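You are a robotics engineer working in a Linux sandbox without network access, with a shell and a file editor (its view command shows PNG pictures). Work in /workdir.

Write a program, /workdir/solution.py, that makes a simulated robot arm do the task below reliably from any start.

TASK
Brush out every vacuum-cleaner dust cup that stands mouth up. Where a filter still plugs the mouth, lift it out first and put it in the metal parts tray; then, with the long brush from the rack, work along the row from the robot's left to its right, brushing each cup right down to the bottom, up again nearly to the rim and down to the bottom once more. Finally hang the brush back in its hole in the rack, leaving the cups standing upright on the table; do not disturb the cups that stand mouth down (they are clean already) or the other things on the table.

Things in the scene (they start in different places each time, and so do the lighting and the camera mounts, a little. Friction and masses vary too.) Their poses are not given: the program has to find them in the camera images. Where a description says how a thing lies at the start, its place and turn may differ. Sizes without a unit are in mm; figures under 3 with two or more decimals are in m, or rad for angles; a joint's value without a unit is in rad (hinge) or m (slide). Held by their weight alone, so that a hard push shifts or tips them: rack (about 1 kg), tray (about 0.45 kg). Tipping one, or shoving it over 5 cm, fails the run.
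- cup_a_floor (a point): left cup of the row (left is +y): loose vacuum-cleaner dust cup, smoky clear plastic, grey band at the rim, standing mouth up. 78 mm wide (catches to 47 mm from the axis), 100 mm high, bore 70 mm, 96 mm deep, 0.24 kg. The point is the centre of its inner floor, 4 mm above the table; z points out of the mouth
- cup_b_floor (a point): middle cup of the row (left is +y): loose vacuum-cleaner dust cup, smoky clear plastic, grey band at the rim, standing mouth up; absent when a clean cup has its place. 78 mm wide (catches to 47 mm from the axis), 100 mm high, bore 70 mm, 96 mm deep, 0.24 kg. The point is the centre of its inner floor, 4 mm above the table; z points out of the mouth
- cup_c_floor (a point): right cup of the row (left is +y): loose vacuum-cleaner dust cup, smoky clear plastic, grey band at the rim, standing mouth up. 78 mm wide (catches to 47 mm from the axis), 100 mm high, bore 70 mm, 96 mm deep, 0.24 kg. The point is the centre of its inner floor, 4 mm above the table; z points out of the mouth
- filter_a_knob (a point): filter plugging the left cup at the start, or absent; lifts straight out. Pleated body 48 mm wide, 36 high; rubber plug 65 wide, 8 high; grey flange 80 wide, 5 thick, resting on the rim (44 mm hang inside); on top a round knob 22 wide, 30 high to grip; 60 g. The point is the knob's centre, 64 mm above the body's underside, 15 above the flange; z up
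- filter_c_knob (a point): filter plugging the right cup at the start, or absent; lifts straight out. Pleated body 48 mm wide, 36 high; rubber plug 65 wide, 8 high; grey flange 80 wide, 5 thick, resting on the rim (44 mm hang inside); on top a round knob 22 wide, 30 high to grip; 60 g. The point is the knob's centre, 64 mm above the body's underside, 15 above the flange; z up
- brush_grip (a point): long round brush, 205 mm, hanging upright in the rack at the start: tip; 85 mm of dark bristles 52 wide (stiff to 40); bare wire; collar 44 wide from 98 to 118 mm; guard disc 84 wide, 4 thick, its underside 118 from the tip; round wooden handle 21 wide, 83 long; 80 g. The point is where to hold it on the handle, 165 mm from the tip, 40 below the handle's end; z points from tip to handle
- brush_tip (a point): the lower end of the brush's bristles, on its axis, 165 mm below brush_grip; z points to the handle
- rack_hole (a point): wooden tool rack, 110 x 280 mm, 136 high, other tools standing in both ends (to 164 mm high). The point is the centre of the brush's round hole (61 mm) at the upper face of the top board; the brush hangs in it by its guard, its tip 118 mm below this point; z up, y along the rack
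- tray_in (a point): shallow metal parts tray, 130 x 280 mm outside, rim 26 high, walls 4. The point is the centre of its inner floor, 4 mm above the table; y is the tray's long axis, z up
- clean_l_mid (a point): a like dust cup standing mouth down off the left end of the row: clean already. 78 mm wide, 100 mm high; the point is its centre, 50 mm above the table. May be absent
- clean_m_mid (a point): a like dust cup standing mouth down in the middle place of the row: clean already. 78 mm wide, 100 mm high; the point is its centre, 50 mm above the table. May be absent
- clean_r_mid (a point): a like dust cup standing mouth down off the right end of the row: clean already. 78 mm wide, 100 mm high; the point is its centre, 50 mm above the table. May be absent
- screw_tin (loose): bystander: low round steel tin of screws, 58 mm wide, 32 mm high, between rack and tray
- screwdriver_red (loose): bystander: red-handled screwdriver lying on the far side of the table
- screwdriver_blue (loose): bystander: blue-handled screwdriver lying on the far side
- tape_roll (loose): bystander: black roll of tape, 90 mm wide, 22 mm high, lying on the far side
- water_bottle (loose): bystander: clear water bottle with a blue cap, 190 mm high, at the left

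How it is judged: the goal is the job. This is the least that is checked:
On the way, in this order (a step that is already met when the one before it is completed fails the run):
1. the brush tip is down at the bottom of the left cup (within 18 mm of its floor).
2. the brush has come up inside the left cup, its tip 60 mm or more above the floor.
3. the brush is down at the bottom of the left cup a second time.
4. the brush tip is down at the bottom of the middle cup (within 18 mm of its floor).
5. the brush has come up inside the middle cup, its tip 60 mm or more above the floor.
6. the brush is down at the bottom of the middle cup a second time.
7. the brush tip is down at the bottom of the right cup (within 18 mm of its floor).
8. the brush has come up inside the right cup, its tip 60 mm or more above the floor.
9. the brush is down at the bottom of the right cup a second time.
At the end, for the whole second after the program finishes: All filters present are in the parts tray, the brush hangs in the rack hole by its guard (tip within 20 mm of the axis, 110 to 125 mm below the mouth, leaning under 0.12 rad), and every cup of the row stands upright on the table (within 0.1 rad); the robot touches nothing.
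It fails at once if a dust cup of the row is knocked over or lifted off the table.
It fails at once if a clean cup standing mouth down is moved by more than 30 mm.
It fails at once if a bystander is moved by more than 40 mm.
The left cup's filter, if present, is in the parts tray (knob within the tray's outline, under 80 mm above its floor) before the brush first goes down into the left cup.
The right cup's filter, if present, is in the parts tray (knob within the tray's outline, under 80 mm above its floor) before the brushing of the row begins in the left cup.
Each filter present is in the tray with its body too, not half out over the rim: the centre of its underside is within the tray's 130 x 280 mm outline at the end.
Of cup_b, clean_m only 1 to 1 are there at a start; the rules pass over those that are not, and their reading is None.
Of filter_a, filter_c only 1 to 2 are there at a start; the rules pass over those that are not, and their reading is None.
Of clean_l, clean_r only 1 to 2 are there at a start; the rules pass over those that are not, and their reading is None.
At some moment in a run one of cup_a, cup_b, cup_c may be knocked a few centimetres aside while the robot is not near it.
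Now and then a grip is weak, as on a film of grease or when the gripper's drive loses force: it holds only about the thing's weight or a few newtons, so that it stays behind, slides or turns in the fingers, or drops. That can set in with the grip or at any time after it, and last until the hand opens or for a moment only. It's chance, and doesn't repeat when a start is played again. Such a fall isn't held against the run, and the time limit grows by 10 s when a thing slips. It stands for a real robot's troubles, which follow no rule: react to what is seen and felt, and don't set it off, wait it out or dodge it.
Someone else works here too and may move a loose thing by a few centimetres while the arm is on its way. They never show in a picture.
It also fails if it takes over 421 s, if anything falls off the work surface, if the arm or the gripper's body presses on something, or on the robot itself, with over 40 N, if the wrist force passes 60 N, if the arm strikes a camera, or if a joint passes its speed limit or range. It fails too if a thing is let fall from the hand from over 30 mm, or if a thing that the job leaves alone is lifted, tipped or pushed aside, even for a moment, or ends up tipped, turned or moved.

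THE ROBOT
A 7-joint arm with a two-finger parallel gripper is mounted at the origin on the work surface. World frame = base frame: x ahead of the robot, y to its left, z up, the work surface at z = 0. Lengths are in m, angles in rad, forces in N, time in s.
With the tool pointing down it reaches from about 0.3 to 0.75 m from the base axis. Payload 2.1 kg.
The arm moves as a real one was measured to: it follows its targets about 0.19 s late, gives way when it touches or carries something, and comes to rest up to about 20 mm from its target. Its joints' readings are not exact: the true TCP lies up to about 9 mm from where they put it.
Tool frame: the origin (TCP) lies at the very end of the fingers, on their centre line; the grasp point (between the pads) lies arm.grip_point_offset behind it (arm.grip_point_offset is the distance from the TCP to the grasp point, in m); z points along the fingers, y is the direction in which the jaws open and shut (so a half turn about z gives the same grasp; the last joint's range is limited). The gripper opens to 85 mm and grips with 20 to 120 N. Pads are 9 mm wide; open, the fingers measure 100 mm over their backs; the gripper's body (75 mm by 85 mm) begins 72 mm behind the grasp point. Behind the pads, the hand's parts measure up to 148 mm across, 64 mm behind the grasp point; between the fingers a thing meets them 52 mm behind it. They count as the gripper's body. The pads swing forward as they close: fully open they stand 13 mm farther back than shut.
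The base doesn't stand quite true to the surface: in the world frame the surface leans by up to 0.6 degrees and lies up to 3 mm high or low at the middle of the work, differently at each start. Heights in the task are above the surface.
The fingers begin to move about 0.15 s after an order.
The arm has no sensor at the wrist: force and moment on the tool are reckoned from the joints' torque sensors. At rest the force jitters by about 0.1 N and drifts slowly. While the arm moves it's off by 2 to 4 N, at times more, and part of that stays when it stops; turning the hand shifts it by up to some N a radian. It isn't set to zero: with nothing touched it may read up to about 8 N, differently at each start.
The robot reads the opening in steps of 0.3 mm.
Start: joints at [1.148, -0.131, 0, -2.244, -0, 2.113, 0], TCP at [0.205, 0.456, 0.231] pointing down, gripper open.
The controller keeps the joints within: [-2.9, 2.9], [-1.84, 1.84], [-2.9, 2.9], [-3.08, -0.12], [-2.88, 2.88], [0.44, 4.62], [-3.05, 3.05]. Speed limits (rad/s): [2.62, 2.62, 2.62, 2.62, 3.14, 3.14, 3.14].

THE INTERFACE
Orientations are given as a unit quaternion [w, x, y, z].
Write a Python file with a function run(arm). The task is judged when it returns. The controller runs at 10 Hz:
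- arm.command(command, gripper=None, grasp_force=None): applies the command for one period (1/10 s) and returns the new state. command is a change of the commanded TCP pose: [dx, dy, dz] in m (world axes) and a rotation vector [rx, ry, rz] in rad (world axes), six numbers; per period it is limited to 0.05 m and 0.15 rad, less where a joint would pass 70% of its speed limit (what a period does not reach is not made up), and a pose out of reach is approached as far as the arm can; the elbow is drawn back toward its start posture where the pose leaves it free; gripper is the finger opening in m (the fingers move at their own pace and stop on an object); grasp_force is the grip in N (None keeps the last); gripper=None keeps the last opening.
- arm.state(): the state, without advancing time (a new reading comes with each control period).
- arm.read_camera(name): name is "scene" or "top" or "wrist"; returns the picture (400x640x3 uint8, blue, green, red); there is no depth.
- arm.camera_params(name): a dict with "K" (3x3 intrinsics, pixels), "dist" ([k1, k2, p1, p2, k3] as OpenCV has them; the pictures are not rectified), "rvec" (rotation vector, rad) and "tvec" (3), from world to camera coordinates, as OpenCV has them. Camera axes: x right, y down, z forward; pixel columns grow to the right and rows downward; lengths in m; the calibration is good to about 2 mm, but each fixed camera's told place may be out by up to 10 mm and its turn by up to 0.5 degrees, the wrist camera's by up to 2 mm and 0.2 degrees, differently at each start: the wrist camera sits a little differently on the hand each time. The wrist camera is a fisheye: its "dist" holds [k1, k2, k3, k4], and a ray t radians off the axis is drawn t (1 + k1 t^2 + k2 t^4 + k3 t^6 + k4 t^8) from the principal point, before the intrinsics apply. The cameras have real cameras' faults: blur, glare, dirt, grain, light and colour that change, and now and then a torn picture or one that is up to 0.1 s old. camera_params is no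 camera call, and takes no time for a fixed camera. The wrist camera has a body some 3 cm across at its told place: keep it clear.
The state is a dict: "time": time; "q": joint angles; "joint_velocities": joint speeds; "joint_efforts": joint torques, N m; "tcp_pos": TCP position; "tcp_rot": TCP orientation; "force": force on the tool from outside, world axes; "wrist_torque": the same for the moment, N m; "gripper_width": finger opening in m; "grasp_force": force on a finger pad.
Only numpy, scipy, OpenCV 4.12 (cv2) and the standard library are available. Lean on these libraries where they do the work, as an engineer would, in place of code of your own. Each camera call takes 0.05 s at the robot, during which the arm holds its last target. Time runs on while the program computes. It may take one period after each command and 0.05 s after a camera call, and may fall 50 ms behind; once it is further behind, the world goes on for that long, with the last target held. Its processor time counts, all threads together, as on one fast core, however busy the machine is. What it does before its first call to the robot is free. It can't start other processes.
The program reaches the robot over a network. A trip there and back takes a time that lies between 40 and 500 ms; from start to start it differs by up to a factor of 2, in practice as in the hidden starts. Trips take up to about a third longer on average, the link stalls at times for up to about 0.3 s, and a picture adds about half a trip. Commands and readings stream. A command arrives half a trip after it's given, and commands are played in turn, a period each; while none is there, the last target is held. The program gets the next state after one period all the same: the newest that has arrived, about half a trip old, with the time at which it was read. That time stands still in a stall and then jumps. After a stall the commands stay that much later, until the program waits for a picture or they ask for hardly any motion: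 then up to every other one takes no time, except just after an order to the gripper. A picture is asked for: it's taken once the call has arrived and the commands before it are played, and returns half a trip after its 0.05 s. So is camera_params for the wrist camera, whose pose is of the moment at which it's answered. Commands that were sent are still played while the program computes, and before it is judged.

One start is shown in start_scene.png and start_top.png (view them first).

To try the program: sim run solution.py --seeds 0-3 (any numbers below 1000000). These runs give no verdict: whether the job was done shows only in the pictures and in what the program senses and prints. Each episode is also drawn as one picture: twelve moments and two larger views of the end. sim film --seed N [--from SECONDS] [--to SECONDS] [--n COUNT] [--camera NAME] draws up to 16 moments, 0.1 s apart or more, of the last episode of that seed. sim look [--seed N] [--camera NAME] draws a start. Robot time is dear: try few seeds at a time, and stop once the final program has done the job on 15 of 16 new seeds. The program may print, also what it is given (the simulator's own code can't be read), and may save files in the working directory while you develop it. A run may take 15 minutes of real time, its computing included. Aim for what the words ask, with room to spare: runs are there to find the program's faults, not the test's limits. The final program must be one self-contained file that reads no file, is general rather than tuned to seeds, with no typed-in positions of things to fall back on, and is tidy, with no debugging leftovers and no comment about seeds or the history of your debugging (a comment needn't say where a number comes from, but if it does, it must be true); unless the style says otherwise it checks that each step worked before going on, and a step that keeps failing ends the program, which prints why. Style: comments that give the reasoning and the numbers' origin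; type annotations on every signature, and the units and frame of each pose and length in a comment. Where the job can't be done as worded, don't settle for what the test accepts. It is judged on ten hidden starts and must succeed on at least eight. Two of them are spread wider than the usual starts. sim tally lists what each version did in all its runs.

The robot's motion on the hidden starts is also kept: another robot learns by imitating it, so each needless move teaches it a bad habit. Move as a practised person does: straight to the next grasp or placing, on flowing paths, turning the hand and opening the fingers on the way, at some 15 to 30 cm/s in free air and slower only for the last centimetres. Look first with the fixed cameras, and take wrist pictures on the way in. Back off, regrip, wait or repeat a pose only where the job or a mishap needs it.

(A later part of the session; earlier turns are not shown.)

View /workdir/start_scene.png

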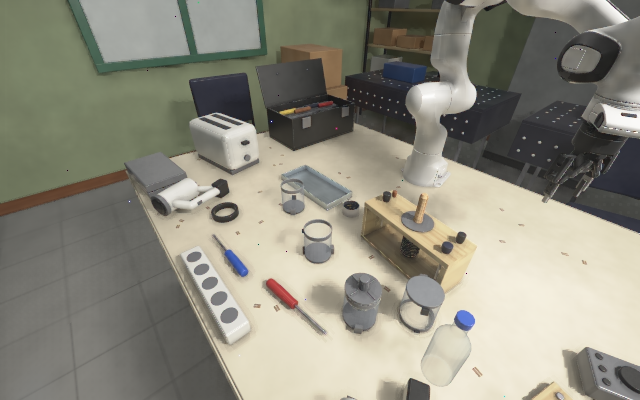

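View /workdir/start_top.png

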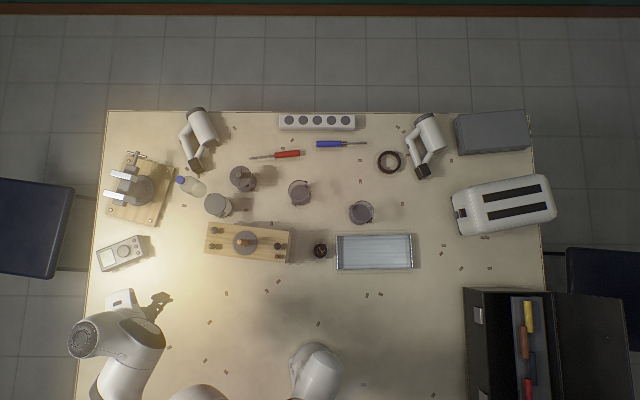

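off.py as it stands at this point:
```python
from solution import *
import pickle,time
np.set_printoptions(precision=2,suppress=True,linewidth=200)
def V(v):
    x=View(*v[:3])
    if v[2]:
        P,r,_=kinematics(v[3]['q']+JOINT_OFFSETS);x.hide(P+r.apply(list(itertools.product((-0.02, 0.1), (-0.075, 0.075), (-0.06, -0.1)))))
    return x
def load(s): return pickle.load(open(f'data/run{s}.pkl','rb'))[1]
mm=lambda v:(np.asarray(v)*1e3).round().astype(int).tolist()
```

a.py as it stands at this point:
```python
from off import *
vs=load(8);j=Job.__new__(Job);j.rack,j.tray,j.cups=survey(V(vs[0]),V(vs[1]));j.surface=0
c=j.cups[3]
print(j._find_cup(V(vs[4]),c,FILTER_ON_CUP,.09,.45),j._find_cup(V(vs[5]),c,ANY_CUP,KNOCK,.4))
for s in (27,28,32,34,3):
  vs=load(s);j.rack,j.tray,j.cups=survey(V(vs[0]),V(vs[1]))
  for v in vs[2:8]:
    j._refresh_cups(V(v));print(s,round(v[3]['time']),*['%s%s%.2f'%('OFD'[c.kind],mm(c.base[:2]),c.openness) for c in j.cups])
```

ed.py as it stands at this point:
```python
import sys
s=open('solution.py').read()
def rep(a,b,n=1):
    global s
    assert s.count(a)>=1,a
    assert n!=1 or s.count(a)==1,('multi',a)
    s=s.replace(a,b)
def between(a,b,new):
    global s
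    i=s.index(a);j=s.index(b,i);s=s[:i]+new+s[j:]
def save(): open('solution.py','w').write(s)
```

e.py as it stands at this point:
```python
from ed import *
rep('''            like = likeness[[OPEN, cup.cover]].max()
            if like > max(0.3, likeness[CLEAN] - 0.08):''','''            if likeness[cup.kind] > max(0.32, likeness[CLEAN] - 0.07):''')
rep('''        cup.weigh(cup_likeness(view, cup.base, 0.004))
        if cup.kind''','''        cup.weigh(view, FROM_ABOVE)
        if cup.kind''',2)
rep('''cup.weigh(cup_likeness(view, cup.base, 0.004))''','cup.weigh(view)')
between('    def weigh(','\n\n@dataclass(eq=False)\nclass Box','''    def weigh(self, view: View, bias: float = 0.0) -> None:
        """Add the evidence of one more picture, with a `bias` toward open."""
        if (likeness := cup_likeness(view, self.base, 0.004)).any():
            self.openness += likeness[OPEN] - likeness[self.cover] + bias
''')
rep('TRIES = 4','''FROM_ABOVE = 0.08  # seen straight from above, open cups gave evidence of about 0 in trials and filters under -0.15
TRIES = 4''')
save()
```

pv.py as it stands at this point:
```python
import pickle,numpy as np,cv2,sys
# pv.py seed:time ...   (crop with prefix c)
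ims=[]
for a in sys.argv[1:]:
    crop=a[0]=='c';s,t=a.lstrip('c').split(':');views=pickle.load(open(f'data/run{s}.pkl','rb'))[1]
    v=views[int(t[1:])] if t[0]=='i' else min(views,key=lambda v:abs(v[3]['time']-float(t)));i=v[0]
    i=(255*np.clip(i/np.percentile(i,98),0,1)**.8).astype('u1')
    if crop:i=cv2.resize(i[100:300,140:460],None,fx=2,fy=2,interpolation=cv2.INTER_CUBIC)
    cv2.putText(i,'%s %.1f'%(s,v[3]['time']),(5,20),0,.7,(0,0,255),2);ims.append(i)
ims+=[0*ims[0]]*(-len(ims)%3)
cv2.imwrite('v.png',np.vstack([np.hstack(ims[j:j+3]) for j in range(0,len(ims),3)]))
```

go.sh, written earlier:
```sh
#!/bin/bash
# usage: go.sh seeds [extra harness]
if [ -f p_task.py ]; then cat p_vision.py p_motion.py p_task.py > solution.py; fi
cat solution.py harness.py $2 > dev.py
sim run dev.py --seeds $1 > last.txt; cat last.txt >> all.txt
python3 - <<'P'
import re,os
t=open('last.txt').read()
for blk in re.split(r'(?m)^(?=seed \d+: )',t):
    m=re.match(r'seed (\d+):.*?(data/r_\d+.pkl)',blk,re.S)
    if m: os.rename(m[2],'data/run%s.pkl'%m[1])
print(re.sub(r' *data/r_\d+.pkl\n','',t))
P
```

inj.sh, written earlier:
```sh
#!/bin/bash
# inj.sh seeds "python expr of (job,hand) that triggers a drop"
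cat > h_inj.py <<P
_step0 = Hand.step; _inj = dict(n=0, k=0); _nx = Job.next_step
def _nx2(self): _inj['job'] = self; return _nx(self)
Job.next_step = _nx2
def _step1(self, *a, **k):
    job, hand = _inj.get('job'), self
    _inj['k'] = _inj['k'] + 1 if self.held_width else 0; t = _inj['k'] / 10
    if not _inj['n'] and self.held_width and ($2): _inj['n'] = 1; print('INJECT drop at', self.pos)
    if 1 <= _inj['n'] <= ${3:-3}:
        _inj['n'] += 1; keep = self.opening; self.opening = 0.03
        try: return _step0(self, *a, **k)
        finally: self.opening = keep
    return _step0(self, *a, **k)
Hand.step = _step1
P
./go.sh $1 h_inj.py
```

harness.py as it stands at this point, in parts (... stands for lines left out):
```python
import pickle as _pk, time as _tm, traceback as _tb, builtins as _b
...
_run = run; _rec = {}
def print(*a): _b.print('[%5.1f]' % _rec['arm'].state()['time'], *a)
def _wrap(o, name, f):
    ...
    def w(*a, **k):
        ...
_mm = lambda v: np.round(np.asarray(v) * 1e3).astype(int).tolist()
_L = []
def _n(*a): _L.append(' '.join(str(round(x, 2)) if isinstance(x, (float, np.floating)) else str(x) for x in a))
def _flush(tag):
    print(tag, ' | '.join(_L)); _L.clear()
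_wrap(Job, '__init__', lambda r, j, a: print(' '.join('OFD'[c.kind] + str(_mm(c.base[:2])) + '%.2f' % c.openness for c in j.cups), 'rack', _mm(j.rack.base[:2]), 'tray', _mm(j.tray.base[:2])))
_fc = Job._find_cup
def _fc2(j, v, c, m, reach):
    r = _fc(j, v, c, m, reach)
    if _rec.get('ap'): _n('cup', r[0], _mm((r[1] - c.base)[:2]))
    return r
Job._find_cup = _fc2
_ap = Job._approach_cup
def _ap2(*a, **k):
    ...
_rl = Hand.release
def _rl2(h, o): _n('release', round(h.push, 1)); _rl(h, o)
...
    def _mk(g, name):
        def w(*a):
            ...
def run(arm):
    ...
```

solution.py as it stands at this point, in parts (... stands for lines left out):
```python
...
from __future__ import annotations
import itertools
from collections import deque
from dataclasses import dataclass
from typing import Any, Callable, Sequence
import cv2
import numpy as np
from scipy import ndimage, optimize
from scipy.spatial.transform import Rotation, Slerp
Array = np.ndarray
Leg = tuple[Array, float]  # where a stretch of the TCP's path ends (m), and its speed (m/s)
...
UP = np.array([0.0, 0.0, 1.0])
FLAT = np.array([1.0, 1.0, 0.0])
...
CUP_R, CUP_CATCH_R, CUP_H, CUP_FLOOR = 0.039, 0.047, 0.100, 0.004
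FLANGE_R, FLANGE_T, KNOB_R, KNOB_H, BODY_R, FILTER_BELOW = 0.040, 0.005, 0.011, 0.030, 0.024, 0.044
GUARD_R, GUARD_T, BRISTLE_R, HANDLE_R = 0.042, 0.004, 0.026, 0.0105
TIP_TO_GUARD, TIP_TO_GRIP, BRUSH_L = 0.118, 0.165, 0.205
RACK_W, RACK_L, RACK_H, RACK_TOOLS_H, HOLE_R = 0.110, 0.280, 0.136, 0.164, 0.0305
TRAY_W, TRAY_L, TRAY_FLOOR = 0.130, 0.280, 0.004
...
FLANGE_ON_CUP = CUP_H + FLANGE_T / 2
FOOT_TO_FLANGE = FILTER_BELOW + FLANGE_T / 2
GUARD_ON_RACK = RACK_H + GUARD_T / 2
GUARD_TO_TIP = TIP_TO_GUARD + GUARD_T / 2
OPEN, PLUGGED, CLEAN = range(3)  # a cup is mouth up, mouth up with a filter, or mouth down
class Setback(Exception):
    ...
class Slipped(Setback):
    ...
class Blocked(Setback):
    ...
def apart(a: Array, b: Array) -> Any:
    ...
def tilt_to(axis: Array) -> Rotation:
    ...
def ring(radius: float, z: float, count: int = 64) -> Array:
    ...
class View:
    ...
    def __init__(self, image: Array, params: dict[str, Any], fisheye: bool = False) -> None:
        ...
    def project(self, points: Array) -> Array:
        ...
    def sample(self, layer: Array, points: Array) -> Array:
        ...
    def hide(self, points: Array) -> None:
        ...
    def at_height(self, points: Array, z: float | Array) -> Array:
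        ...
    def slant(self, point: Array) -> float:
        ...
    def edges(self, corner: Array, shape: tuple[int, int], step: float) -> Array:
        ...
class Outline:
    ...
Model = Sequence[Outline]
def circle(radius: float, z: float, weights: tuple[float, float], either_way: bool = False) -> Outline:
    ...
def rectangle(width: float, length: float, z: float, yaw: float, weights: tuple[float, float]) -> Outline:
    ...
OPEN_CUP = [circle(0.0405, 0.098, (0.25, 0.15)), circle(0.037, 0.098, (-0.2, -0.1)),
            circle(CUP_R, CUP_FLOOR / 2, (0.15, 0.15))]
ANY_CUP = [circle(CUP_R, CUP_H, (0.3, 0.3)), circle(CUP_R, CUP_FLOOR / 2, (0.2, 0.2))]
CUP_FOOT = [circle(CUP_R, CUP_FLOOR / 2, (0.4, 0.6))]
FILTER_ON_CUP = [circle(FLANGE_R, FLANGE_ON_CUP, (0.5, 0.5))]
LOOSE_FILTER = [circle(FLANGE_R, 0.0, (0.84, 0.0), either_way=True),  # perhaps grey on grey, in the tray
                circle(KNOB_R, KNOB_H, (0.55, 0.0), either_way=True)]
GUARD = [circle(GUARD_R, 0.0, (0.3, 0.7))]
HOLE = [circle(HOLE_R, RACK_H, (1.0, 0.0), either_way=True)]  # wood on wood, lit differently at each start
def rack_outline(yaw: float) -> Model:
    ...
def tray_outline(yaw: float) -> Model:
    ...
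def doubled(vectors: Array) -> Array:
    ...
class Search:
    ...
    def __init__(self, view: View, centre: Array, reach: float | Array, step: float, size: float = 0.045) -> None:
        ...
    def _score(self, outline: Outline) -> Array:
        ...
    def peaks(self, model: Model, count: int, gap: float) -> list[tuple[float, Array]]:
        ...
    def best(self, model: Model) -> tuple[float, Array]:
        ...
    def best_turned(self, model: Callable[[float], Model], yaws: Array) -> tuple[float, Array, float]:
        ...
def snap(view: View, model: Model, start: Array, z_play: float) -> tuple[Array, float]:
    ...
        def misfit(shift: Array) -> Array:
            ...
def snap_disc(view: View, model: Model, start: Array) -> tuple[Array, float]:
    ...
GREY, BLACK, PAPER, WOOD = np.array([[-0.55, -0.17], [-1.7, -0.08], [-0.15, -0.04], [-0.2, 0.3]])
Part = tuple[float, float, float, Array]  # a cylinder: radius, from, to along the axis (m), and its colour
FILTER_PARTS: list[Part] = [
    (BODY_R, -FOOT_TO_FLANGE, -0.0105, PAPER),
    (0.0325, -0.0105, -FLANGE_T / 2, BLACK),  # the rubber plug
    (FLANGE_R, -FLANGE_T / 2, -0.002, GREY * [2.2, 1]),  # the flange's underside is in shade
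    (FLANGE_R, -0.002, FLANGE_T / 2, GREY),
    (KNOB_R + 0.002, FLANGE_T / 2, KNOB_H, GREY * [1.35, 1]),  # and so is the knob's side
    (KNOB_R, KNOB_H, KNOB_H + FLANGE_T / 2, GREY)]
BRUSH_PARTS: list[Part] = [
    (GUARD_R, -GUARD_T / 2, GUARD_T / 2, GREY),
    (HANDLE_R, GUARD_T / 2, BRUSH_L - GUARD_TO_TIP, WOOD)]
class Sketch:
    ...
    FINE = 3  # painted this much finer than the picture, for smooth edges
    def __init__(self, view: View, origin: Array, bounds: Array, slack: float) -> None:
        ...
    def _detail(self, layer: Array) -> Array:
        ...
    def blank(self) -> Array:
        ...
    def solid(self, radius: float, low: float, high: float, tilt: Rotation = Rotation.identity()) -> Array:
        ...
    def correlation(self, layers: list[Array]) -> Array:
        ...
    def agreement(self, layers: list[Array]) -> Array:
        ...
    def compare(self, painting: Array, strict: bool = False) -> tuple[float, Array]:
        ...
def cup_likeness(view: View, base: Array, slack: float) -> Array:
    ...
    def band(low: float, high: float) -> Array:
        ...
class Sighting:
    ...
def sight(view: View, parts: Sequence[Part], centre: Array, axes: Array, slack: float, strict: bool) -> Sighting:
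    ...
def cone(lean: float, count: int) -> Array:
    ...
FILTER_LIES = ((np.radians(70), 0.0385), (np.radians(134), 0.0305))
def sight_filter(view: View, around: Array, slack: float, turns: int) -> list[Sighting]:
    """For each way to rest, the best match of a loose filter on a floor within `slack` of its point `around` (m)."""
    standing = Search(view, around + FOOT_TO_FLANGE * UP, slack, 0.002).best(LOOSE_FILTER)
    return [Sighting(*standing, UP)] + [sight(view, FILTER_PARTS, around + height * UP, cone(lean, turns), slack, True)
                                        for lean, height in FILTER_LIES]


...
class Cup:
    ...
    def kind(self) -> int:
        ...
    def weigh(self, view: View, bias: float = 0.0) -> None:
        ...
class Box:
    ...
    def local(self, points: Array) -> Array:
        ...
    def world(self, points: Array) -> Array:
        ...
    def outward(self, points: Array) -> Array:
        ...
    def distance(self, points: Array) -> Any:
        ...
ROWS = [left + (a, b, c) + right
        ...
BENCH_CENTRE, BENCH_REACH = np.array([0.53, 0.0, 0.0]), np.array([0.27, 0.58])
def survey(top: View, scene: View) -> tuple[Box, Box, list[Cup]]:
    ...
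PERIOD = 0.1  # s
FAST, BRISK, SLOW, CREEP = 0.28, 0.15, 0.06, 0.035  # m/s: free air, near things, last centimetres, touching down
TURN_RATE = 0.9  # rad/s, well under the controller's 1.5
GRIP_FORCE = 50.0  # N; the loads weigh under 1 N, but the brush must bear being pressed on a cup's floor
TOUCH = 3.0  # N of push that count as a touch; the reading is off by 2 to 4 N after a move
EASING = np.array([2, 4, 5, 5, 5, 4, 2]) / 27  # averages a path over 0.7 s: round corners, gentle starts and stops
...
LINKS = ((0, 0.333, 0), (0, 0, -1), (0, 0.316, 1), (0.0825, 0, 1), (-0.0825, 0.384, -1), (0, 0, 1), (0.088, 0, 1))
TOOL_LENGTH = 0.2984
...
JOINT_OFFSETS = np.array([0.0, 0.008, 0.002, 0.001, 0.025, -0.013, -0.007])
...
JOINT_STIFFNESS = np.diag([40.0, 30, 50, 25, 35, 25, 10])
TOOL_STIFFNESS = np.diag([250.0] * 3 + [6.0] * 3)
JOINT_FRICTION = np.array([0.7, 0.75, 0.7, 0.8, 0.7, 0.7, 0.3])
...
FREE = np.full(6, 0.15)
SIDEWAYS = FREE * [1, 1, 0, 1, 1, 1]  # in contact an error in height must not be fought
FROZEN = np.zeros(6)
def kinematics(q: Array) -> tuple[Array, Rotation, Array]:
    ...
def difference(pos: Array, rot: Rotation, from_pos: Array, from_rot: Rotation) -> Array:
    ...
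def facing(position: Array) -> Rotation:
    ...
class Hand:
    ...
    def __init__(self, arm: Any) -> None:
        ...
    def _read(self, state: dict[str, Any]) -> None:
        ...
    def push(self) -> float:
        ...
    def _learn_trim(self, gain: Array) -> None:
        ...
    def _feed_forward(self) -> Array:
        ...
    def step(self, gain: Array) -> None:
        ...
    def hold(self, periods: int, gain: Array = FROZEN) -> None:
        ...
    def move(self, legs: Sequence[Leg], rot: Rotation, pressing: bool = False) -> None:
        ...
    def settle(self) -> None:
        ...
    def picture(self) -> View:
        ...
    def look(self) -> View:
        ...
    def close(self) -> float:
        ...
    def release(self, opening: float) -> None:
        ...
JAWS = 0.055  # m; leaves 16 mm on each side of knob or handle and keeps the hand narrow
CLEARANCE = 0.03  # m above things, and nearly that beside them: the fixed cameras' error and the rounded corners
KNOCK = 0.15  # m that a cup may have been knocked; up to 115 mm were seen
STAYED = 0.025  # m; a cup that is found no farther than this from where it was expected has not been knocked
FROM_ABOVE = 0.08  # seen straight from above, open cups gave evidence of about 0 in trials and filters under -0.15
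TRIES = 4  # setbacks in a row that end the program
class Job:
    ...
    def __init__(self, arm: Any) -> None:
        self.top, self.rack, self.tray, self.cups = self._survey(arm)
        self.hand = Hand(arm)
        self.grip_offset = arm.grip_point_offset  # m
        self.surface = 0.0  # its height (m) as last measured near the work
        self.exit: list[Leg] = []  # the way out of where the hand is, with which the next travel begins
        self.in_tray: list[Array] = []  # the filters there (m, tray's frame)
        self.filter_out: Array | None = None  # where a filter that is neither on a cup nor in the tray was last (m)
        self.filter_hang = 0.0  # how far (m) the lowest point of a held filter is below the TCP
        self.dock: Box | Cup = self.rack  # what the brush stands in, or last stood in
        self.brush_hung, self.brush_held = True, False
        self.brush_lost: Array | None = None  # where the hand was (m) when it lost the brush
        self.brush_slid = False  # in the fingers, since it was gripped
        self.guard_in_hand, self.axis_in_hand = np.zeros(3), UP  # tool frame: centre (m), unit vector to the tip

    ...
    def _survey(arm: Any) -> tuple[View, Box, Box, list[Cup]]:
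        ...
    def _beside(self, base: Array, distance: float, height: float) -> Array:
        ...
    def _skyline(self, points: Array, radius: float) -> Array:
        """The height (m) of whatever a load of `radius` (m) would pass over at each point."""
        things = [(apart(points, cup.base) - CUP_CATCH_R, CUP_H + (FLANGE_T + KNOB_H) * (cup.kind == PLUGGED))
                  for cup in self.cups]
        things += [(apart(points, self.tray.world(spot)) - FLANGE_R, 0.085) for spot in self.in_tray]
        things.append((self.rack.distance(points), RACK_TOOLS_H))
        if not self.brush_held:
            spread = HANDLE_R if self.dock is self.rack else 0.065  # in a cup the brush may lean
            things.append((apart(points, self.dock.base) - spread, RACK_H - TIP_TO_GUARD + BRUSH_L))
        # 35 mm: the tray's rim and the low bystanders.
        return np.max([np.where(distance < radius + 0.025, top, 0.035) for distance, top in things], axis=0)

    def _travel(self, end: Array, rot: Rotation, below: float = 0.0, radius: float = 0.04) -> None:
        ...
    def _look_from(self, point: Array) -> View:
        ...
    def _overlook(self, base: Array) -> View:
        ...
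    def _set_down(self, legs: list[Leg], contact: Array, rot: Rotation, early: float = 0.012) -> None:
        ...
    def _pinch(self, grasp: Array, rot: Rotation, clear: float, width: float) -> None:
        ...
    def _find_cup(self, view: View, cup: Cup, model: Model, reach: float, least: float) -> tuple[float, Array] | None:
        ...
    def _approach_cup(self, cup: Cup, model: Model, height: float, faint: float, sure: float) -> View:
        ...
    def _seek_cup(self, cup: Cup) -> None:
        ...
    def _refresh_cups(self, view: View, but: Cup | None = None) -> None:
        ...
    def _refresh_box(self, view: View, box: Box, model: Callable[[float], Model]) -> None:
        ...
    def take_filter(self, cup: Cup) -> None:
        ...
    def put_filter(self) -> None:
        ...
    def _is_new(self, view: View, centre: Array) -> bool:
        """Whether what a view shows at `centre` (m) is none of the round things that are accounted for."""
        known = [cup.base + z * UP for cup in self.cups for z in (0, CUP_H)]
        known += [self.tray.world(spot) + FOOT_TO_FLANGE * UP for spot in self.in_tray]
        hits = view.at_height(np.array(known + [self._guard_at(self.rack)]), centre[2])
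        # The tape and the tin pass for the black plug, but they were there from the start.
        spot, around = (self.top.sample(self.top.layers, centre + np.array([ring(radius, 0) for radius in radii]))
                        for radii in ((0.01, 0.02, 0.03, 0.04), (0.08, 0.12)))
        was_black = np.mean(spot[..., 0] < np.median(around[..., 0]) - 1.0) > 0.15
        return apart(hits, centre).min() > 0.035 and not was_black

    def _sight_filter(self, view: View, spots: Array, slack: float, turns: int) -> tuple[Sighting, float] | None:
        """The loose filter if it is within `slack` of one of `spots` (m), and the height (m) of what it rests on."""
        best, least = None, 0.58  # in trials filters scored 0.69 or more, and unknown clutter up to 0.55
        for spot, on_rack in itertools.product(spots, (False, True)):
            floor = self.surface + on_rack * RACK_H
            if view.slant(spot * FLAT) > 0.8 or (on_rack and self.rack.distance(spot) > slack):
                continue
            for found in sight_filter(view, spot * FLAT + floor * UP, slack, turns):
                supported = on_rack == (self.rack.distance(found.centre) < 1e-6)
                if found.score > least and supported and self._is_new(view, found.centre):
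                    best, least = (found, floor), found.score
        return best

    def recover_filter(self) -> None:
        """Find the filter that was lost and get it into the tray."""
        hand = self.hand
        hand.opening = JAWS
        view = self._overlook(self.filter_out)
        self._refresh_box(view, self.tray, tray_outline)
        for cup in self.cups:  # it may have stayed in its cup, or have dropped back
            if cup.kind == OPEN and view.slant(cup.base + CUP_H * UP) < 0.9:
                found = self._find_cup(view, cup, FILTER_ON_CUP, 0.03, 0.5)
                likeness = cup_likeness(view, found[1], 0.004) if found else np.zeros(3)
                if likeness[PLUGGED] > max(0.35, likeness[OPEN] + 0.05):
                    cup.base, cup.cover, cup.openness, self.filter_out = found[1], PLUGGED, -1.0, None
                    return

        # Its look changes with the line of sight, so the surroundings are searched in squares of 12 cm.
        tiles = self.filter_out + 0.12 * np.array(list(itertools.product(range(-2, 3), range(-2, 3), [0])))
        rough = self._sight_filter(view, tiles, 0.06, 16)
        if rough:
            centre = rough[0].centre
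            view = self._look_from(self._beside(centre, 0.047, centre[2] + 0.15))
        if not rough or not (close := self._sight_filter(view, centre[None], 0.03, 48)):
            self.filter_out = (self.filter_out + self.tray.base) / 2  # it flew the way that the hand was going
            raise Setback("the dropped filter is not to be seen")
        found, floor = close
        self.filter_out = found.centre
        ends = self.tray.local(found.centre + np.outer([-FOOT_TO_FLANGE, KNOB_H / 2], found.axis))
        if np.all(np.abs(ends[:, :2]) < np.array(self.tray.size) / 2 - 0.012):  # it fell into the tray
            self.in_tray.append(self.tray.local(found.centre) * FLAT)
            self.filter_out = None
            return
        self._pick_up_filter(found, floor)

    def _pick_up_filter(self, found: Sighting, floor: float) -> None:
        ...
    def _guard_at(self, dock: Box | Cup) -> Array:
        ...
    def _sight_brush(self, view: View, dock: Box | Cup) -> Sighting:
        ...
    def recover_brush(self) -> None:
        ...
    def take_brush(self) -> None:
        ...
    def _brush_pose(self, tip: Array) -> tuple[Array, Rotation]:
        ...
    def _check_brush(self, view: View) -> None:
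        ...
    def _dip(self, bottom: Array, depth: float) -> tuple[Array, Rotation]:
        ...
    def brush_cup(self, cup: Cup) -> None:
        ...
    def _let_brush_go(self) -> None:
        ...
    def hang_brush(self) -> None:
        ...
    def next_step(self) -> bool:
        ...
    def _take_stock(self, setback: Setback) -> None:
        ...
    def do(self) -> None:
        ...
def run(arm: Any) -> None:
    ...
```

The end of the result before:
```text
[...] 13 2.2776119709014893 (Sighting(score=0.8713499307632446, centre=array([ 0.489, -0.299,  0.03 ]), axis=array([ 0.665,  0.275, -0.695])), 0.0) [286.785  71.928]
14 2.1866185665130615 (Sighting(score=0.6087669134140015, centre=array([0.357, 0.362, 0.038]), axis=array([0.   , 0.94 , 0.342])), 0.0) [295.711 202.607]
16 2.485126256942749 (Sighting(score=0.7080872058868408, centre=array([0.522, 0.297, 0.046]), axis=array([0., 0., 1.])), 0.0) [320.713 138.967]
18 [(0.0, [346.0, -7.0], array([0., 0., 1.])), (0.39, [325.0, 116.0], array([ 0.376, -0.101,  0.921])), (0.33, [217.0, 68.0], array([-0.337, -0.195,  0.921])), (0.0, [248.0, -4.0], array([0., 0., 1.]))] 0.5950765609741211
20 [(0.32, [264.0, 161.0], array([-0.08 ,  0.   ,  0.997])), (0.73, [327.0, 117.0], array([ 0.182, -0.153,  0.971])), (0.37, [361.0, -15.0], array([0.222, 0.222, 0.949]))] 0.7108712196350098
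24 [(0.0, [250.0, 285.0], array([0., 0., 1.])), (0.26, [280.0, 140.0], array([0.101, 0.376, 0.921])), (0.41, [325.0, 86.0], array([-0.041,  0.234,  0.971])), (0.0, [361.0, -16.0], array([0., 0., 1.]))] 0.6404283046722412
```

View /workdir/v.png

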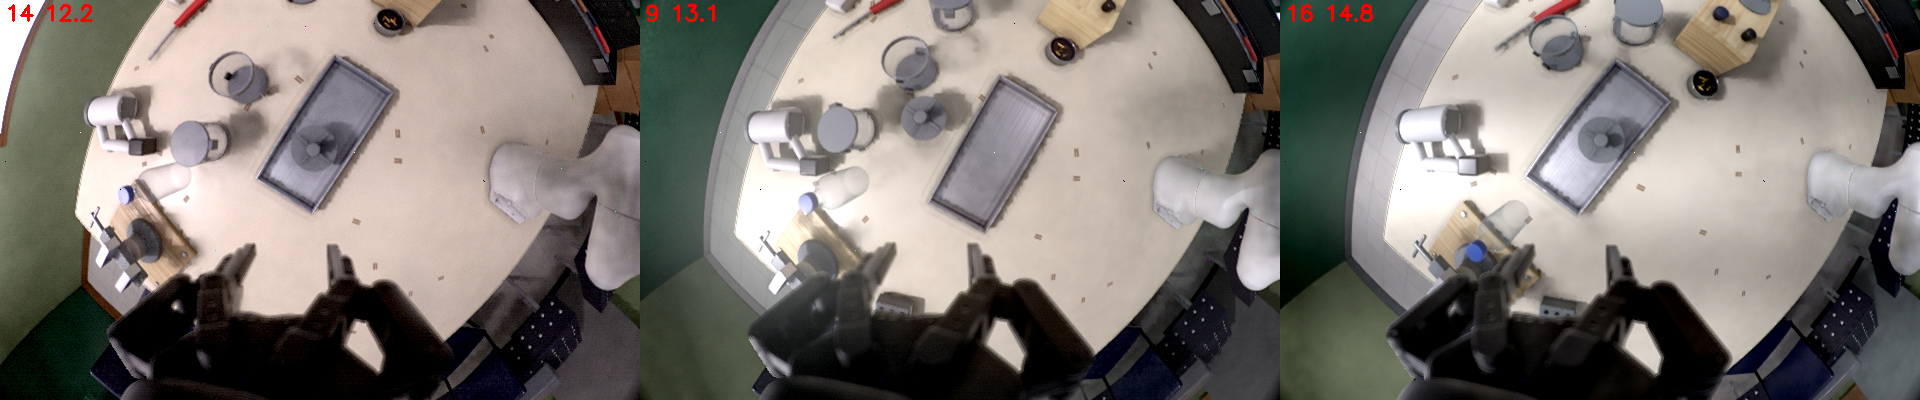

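```bash
cd /workdir && cat > a.py <<'P'
from off import *
for s in (9,10,12,13,14,16,18,20,24):
    views=load(s);j=Job.__new__(Job);j.rack,j.tray,j.cups=survey(V(views[0]),V(views[1]));j.surface=0;j.top=V(views[0]);j.in_tray=[]
    v=V(views[-3]);j._refresh_cups(v);j._refresh_box(v,j.tray,tray_outline)
    R=[[],[]]
    for t in v.eye*FLAT+0.12*np.array(list(itertools.product(range(-2,3),range(-2,3),[0]))):
        if v.slant(t)>.8: continue
        for k,f in enumerate(sight_filter(v,t,.06,16)):
            if j._is_new(v,f.centre) and j.rack.distance(f.centre)>0: R[k>0].append((round(f.score,2),v.project(f.centre).round().astype(int).tolist()))
    print(s,'stand',sorted(R[0])[::-1][:3],'lie',sorted(R[1])[::-1][:4])
P
python3 a.py
```

```text
9 stand [(0.59, [283, 118]), (0.37, [392, 120]), (0.34, [317, 193])] lie [(0.59, [179, 208]), (0.55, [329, 223]), (0.52, [178, 206]), (0.51, [307, 212])]
10 stand [(0.62, [194, 45]), (0.59, [201, 51]), (0.39, [350, 96])] lie [(0.78, [268, 204]), (0.74, [201, 45]), (0.69, [202, 46]), (0.61, [188, 45])]
12 stand [(0.62, [254, 116]), (0.51, [340, 199]), (0.42, [244, 120])] lie [(0.74, [342, 195]), (0.61, [292, 239]), (0.59, [275, 222]), (0.54, [347, 197])]
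13 stand [(0.64, [165, 121]), (0.52, [290, 66]), (0.44, [353, 200])] lie [(0.87, [287, 72]), (0.68, [170, 124]), (0.54, [222, 223]), (0.53, [257, 106])]
14 stand [(0.5, [312, 149]), (0.39, [280, 169]), (0.33, [161, 113])] lie [(0.61, [296, 203]), (0.58, [281, 136]), (0.56, [322, 73]), (0.53, [277, 169])]
16 stand [(0.71, [321, 139]), (0.35, [279, 173]), (0.34, [178, 122])] lie [(0.62, [281, 203]), (0.6, [323, 76]), (0.58, [286, 120]), (0.58, [264, 189])]
18 stand [(0.62, [327, 122]), (0.34, [195, 177]), (0.31, [374, 176])] lie [(0.72, [233, -10]), (0.55, [234, -3]), (0.54, [214, 171]), (0.5, [331, 127])]
20 stand [(0.65, [402, 196]), (0.45, [194, 71]), (0.41, [256, 6])] lie [(0.67, [399, 252]), (0.64, [398, 251]), (0.62, [250, 3]), (0.53, [262, 42])]
24 stand [(0.48, [192, 38]), (0.47, [330, 46]), (0.45, [254, 215])] lie [(0.49, [240, 43]), (0.45, [237, 44]), (0.4, [184, 59]), (0.4, [183, 57])]
```

```bash
cd /workdir && cat > e.py <<'P'
from ed import *
rep('''    standing = Search(view, around + FOOT_TO_FLANGE * UP, slack, 0.002).best(LOOSE_FILTER)
    return [Sighting(*standing, UP)] + [sight(view, FILTER_PARTS, around + height * UP, cone(lean, turns), slack, True)
                                        for lean, height in FILTER_LIES]
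''','''    score, centre = Search(view, around + FOOT_TO_FLANGE * UP, slack, 0.002).best(LOOSE_FILTER)
    lying = [sight(view, FILTER_PARTS, around + height * UP, cone(lean, turns), slack, strict=True)
             for lean, height in FILTER_LIES]
    return [Sighting(score + 0.15, centre, UP), *lying]  # outlines score about that much lower than paintings
''')
between('    def _sight_filter(','    def recover_filter','''    def _sight_filter(self, view: View, spots: Array, slack: float, turns: int) -> tuple[Sighting, float] | None:
        """The loose filter if it is within `slack` of one of `spots` (m), and the height (m) of what it rests on."""
        best, most = None, 0.0
        for spot, on_rack in itertools.product(spots, (False, True)):
            floor = self.surface + on_rack * RACK_H
            if view.slant(spot * FLAT) > 0.8 or (on_rack and self.rack.distance(spot) > slack):
                continue
            for found in sight_filter(view, spot * FLAT + floor * UP, slack, turns):
                # In trials filters scored 0.65 or more. Some clutter does too, so the nearer to the fall the better.
                merit = found.score - 0.6 * apart(found.centre, self.filter_out)
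                supported = on_rack == (self.rack.distance(found.centre) < 1e-6)
                if found.score > 0.6 and merit > most and supported and self._is_new(view, found.centre):
                    best, most = (found, floor), merit
        return best

''')
between('        rough = self._sight_filter','        found, floor = close','''        if not (rough := self._sight_filter(view, tiles, 0.06, 16)):
            self.filter_out = (self.filter_out + self.tray.base) / 2  # it flew the way that the hand was going
            raise Setback("the dropped filter is not to be seen")
        centre = rough[0].centre
        view = self._look_from(self._beside(centre, 0.047, centre[2] + 0.15))
        if not (close := self._sight_filter(view, centre[None], 0.03, 48)):
            self.decoys.append(centre)
            raise Setback("what seemed to be the dropped filter is something else")
''')
rep('''for spot in self.in_tray]
        hits''','''for spot in self.in_tray] + self.decoys
        hits''')
rep('''        self.filter_hang = 0.0''','''        self.decoys: list[Array] = []  # what was mistaken for a dropped filter from afar (m)
        self.filter_hang = 0.0''')
save()
P
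python3 e.py; python3 - <<'P'
import pickle,glob,numpy as np
for f in sorted(glob.glob('/workdir/data/run*.pkl')):
    log=pickle.load(open(f,'rb'))[0]
    S=[[x for x in l if isinstance(x,dict)][0] for l in log]
    w=np.array([s['gripper_width'] for s in S]);g=np.array([s['grasp_force'] for s in S])
    m=(w>.017)&(w<.0215);m=m&np.roll(m,4)&np.roll(m,-3)
    if m.any(): print(f[-9:],round(g[m].min(),1),end='; ')
P
sed -i "s/_wrap(Job, '_sight_filter'.*/_wrap(Job, '_sight_filter', lambda r, j, v, a, s, t: _n('sightF', r[0].score, _mm(r[0].centre), r[0].axis) if r else _n('noF'))/; s/def _fc2(j, v, c, m, reach):/def _fc2(j, v, c, m, reach, least):/; s/r = _fc(j, v, c, m, reach)/r = _fc(j, v, c, m, reach, least)/; s/if _rec.get('ap'): _n('cup', r\[0\], _mm((r\[1\] - c.base)\[:2\]))/if _rec.get('ap'): _n('cup', r[0], _mm((r[1] - c.base)[:2])) if r else _n('nocup')/" harness.py
./go.sh 8,27
```

```bash
cd /workdir && mkdir -p data/keep && cp data/run{9,10,12,13,14,16,18,20,24}.pkl data/keep/ && ./inj.sh 9,10,12 "t>1.2"
```

```text
/run0.pkl 48.7; /run1.pkl 48.7; run12.pkl 49.6; run13.pkl 49.8; run14.pkl 49.7; run16.pkl 50.1; run18.pkl 49.0; /run2.pkl 48.8; run20.pkl 13.5; run21.pkl 7.9; run23.pkl 48.8; run24.pkl 24.3; run25.pkl 5.2; run27.pkl 48.8; run28.pkl 48.7; /run3.pkl 48.9; run32.pkl 48.9; run34.pkl 48.8; /run4.pkl 9.3; /run5.pkl 48.8; /run6.pkl 48.7; /run7.pkl 48.8; /run8.pkl 49.5; /run9.pkl 48.9; seed 8: ran (74.3 s, 0.62 s of it while the program computed)
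  peaks (forces smoothed over 0.04 s; joint_speed as a share of its limit): {'wrist_N': 5.46, 'joint_speed': 0.39}; upsets: ['cup_c knocked at 15.6 s', 'cup_b was moved 16 mm at 21.9 s']
  printed:
    [  1.8] D[599, 336]-inf F[527, 114]-0.14 O[692, -48]0.68 F[641, -180]-0.25 rack [365, 255] tray [430, -115]
    [  7.9] take_filter cup 0.91 [0, 10] | disc 0.83 z -1 | close [-1, 3, -1] 19 50
    [ 13.1] put_filter release -0.5
    [ 24.1] take_filter nocup | cup 0.69 [6, 112] | cup 0.93 [0, 0] | disc 0.91 z -1 | close [-2, 2, 1] 19 49
    [ 29.7] put_filter release 2.6
    [ 36.0] take_brush disc 0.94 z 140 | close [0, 0, 0] 19 49
    [ 46.0] brush_cup cup 0.4 [0, 0] | foot 0.35 | top 89 push 3.9
    [ 53.3] brush_cup nocup | nocup | nocup
    [ 53.3] Trying again: a cup is not to be seen near its place.
    [ 59.8] brush_cup nocup | nocup | nocup
    [ 59.8] Trying again: a cup is not to be seen near its place.
    [ 66.3] brush_cup nocup | nocup | nocup
    [ 66.3] Trying again: a cup is not to be seen near its place.
    [ 72.8] brush_cup nocup | nocup | nocup
    [ 72.8] Stopped: a cup is not to be seen near its place.
seed 27: ran (69.09 s, 0.62 s of it while the program computed)
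  peaks (forces smoothed over 0.04 s; joint_speed as a share of its limit): {'wrist_N': 8.48, 'joint_speed': 0.36}; upsets: ['cup_b was moved 32 mm at 3.7 s']
  printed:
    [  1.4] D[632, 348]-inf F[689, 213]-0.23 O[638, 63]0.12 F[674, -90]-0.19 rack [545, -215] tray [525, 195]
    [  8.1] take_filter cup 0.88 [-12, 8] | disc 0.95 z 4 | close [-1, 0, -2] 20 50
    [ 12.9] put_filter release 3.9
    [ 18.5] take_filter cup 0.93 [0, 2] | disc 0.95 z 1 | close [0, 1, -2] 20 49
    [ 24.3] put_filter release 3.4
    [ 30.2] take_brush disc 1.0 z 139 | close [0, 3, -1] 19 49
    [ 41.0] brush_cup cup 0.35 [-4, -2] | foot 0.35 | top 88 push 3.9
    [ 49.8] brush_cup cup 0.31 [-4, 2] | foot 0.35 | top 87 push 4.8
    [ 58.8] brush_cup cup 0.41 [-2, 0] | foot 0.37 | top 87 push 4.9
    [ 67.7] hang_brush hole 0.78 | release 4.6 | disc 0.97 z 139
    [ 67.7] Done: the filters are in the tray, the cups are brushed and the brush hangs in the rack.
seed 8 drawn, picture: /workdir/pics/film_79_8.png
seed 27 drawn, picture: /workdir/pics/film_79_27.png
2 run
```

```text
seed 9: ran (78.98 s, 3.87 s of it while the program computed)
  peaks (forces smoothed over 0.04 s; joint_speed as a share of its limit): {'wrist_N': 7.73, 'joint_speed': 0.31}; upsets: ['tray was moved 22 mm at 10.4 s', 'cup_c knocked at 39.2 s']
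  printed:
    [  1.8] D[683, 354]-inf F[644, 195]-0.14 D[662, 57]-0.41 F[662, -240]-0.19 D[614, -384]-inf rack [475, -185] tray [450, 265]
    [  8.5] take_filter cup 0.85 [-6, 2] | disc 0.81 z -2 | close [-1, 0, -2] 20 49
    [  9.6] INJECT drop at [0.64  0.204 0.138]
    [ 10.7] put_filter 
    [ 10.7] Trying again: the fingers have lost what they held.
    [ 21.5] recover_filter sightF 0.78 [561, 258, 44] [0. 0. 1.] | sightF 0.68 [561, 260, 44] [0. 0. 1.] | close [-2, 1, 1] 19 51
    [ 26.5] put_filter release 3.5
    [ 34.0] take_filter cup 0.95 [-12, 0] | disc 0.94 z -1 | close [-1, 1, -2] 20 49
    [ 40.5] put_filter release 4.6
    [ 47.1] take_brush disc 1.0 z 136 | close [-1, 1, 0] 19 49
    [ 57.8] brush_cup cup 0.4 [-2, -4] | foot 0.37 | top 88 push 3.2
    [ 68.3] brush_cup cup 0.46 [-2, 0] | foot 0.39 | top 86 push 3.5
    [ 77.5] hang_brush hole 0.89 | release 4.8 | disc 0.91 z 135
    [ 77.5] Done: the filters are in the tray, the cups are brushed and the brush hangs in the rack.
seed 10: ran (36.9 s, 12.06 s of it while the program computed)
  peaks (forces smoothed over 0.04 s; joint_speed as a share of its limit): {'wrist_N': 3.38, 'joint_speed': 0.28}; upsets: ['cup_b knocked at 16.2 s']
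  printed:
    [  1.7] F[692, 135]-0.25 O[656, -24]0.39 O[653, -192]0.24 D[623, -390]-inf rack [560, 180] tray [510, -170]
    [  8.5] take_filter cup 0.96 [8, 6] | disc 0.95 z -1 | close [-1, 0, 0] 20 50
    [  9.7] INJECT drop at [0.702 0.144 0.141]
    [ 10.7] put_filter 
    [ 10.7] Trying again: the fingers have lost what they held.
    [ 19.8] recover_filter sightF 0.69 [685, 64, 37] [0.868 0.36  0.342] | sightF 0.68 [680, 68, 37] [0.868 0.36  0.342]
    [ 19.8] Trying again: the dropped filter lies too close to a cup or the rack to be gripped.
    [ 27.4] recover_filter sightF 0.63 [680, 66, 37] [0.868 0.36  0.342] | sightF 0.68 [682, 66, 37] [0.868 0.36  0.342]
    [ 27.4] Trying again: the dropped filter lies too close to a cup or the rack to be gripped.
    [ 35.4] recover_filter sightF 0.6 [680, 66, 37] [0.868 0.36  0.342] | sightF 0.69 [681, 67, 37] [0.868 0.36  0.342]
    [ 35.4] Stopped: the dropped filter lies too close to a cup or the rack to be gripped.
seed 12: ran (49.07 s, 11.05 s of it while the program computed)
  peaks (forces smoothed over 0.04 s; joint_speed as a share of its limit): {'wrist_N': 4.09, 'joint_speed': 0.33}; upsets: ['cup_a knocked at 15.1 s']
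  printed:
    [  1.6] D[665, 366]-inf F[542, 102]-0.28 O[707, 60]0.50 F[557, -180]-0.28 D[596, -423]-inf rack [415, -95] tray [370, 305]
    [  7.9] take_filter cup 0.99 [4, 2] | disc 0.91 z -1 | close [-1, 2, -3] 20 49
    [  9.1] INJECT drop at [0.549 0.111 0.15 ]
    [ 10.1] put_filter 
    [ 10.1] Trying again: the fingers have lost what they held.
    [ 21.9] recover_filter sightF 0.78 [552, 300, 46] [0. 0. 1.] | sightF 0.69 [574, 298, 46] [0. 0. 1.] | close [-3, 1, 2] 0 0 | release 1.6
    [ 21.9] Trying again: the fingers closed to 0 mm instead of 22 mm.
    [ 35.2] recover_filter sightF 0.76 [564, 302, 46] [0. 0. 1.] | sightF 0.65 [580, 304, 46] [0. 0. 1.] | close [-5, 0, 2] 0 0 | release -0.6
    [ 35.2] Trying again: the fingers closed to 0 mm instead of 22 mm.
    [ 47.4] recover_filter sightF 0.73 [576, 300, 46] [0. 0. 1.] | sightF 0.61 [578, 312, 46] [0. 0. 1.] | close [-3, -1, 4] 0 0 | release -1.5
    [ 47.4] Stopped: the fingers closed to 0 mm instead of 22 mm.
seed 9 drawn, picture: /workdir/pics/film_82_9.png
seed 10 drawn, picture: /workdir/pics/film_82_10.png
seed 12 drawn, picture: /workdir/pics/film_82_12.png
3 run
```

```bash
cd /workdir && python3 pv.py 8:24 8:21 8:33 8:39 8:43 8:49 8:51 8:53.2 12:12 12:18 10:12 10:18
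```

View /workdir/v.png

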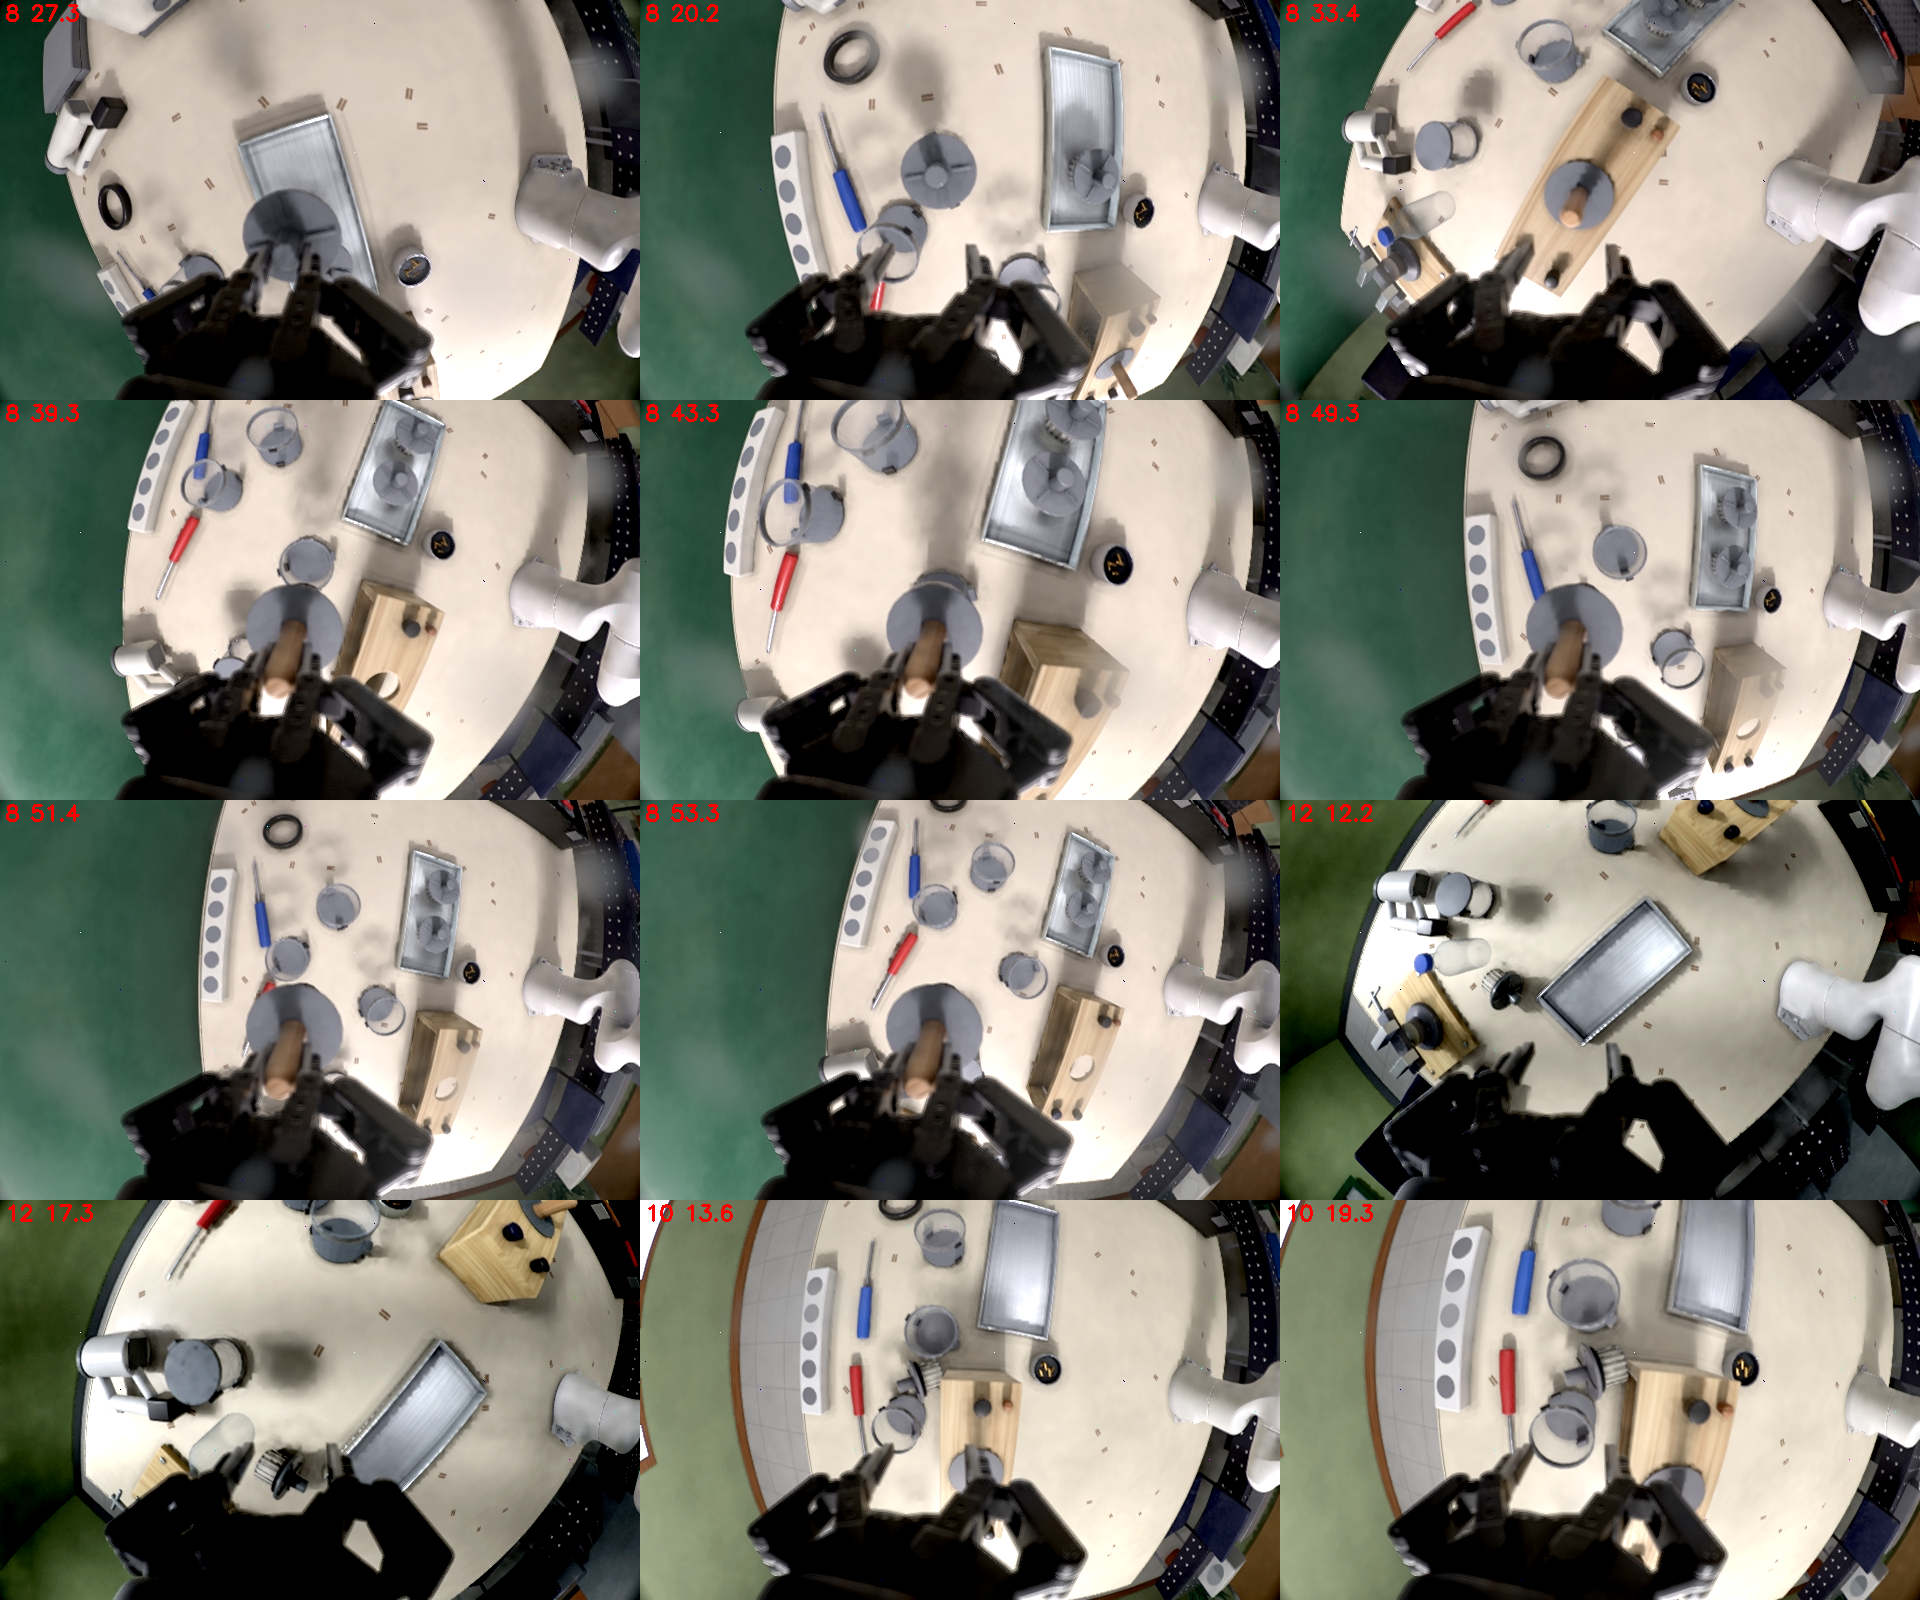

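```bash
cd /workdir && cat > a.py <<'P'
from off import *
vs=load(8);j=Job.__new__(Job);j.rack,j.tray,j.cups=survey(V(vs[0]),V(vs[1]));j.surface=0
for v in vs[2:13]:
    w=V(v);t=v[3]['time']
    if t>34: 
        P,r,_=kinematics(v[3]['q']+JOINT_OFFSETS);w.hide(P+r.apply([0,0,.023]) + np.vstack([ring(GUARD_R + 0.002, 0), ring(BRISTLE_R + 0.001, -GUARD_TO_TIP)]))
    print(round(t,1),[(round(sc,2),mm(p[:2]),cup_likeness(w,p,.004)) for sc,p in Search(w,np.array([.692,-.048,0]),.15,.002).peaks(ANY_CUP,3,.05)])
P
python3 a.py
```

```text
5.1 [(0.35, [654, -10], array([-0.04,  0.08,  0.23])), (0.32, [804, -12], array([0.08, 0.08, 0.04])), (0.21, [560, 102], array([0.08, 0.08, 0.1 ]))]
10.9 [(0.53, [648, -176], array([0.36, 0.44, 0.3 ])), (0.52, [694, -40], array([0.25, 0.18, 0.2 ])), (0.41, [802, -180], array([0.1 , 0.18, 0.29]))]
16.0 [(0.38, [648, -70], array([0., 0., 0.])), (0.13, [808, -146], array([0.12, 0.07, 0.1 ])), (0.12, [660, -196], array([0.03, 0.1 , 0.11]))]
18.0 [(0.67, [648, -68], array([0.5 , 0.64, 0.56])), (0.21, [784, -40], array([0.19, 0.11, 0.16])), (0.12, [664, -178], array([0.1 , 0.15, 0.15]))]
20.2 [(0.67, [646, -68], array([0.48, 0.71, 0.68])), (0.38, [718, 28], array([0.17, 0.13, 0.09])), (0.18, [822, -26], array([0.14, 0.18, 0.1 ]))]
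27.3 [(0.15, [842, -22], array([0., 0., 0.])), (0.15, [814, -198], array([-0.02,  0.08,  0.14])), (0.1, [738, -148], array([-0.02,  0.02,  0.06]))]
33.4 [(0.12, [724, 52], array([0., 0., 0.])), (0.11, [642, 74], array([0., 0., 0.])), (0.1, [572, 86], array([0.1 , 0.09, 0.1 ]))]
39.3 [(0.73, [646, -66], array([0.73, 0.6 , 0.49])), (0.6, [728, 42], array([0.32, 0.25, 0.19])), (0.24, [824, -44], array([0.09, 0.12, 0.03]))]
43.3 [(0.53, [642, -64], array([0.58, 0.47, 0.41])), (0.5, [720, 44], array([0.36, 0.21, 0.19])), (0.31, [794, -48], array([0.15, 0.08, 0.11]))]
49.3 [(0.87, [644, -62], array([0.65, 0.6 , 0.59])), (0.31, [554, 90], array([0.08, 0.15, 0.31])), (0.24, [796, -32], array([0.1 , 0.07, 0.21]))]
51.4 [(0.84, [646, -70], array([0.68, 0.7 , 0.7 ])), (0.66, [726, 42], array([0.24, 0.2 , 0.18])), (0.46, [550, 102], array([0.16, 0.26, 0.36]))]
```

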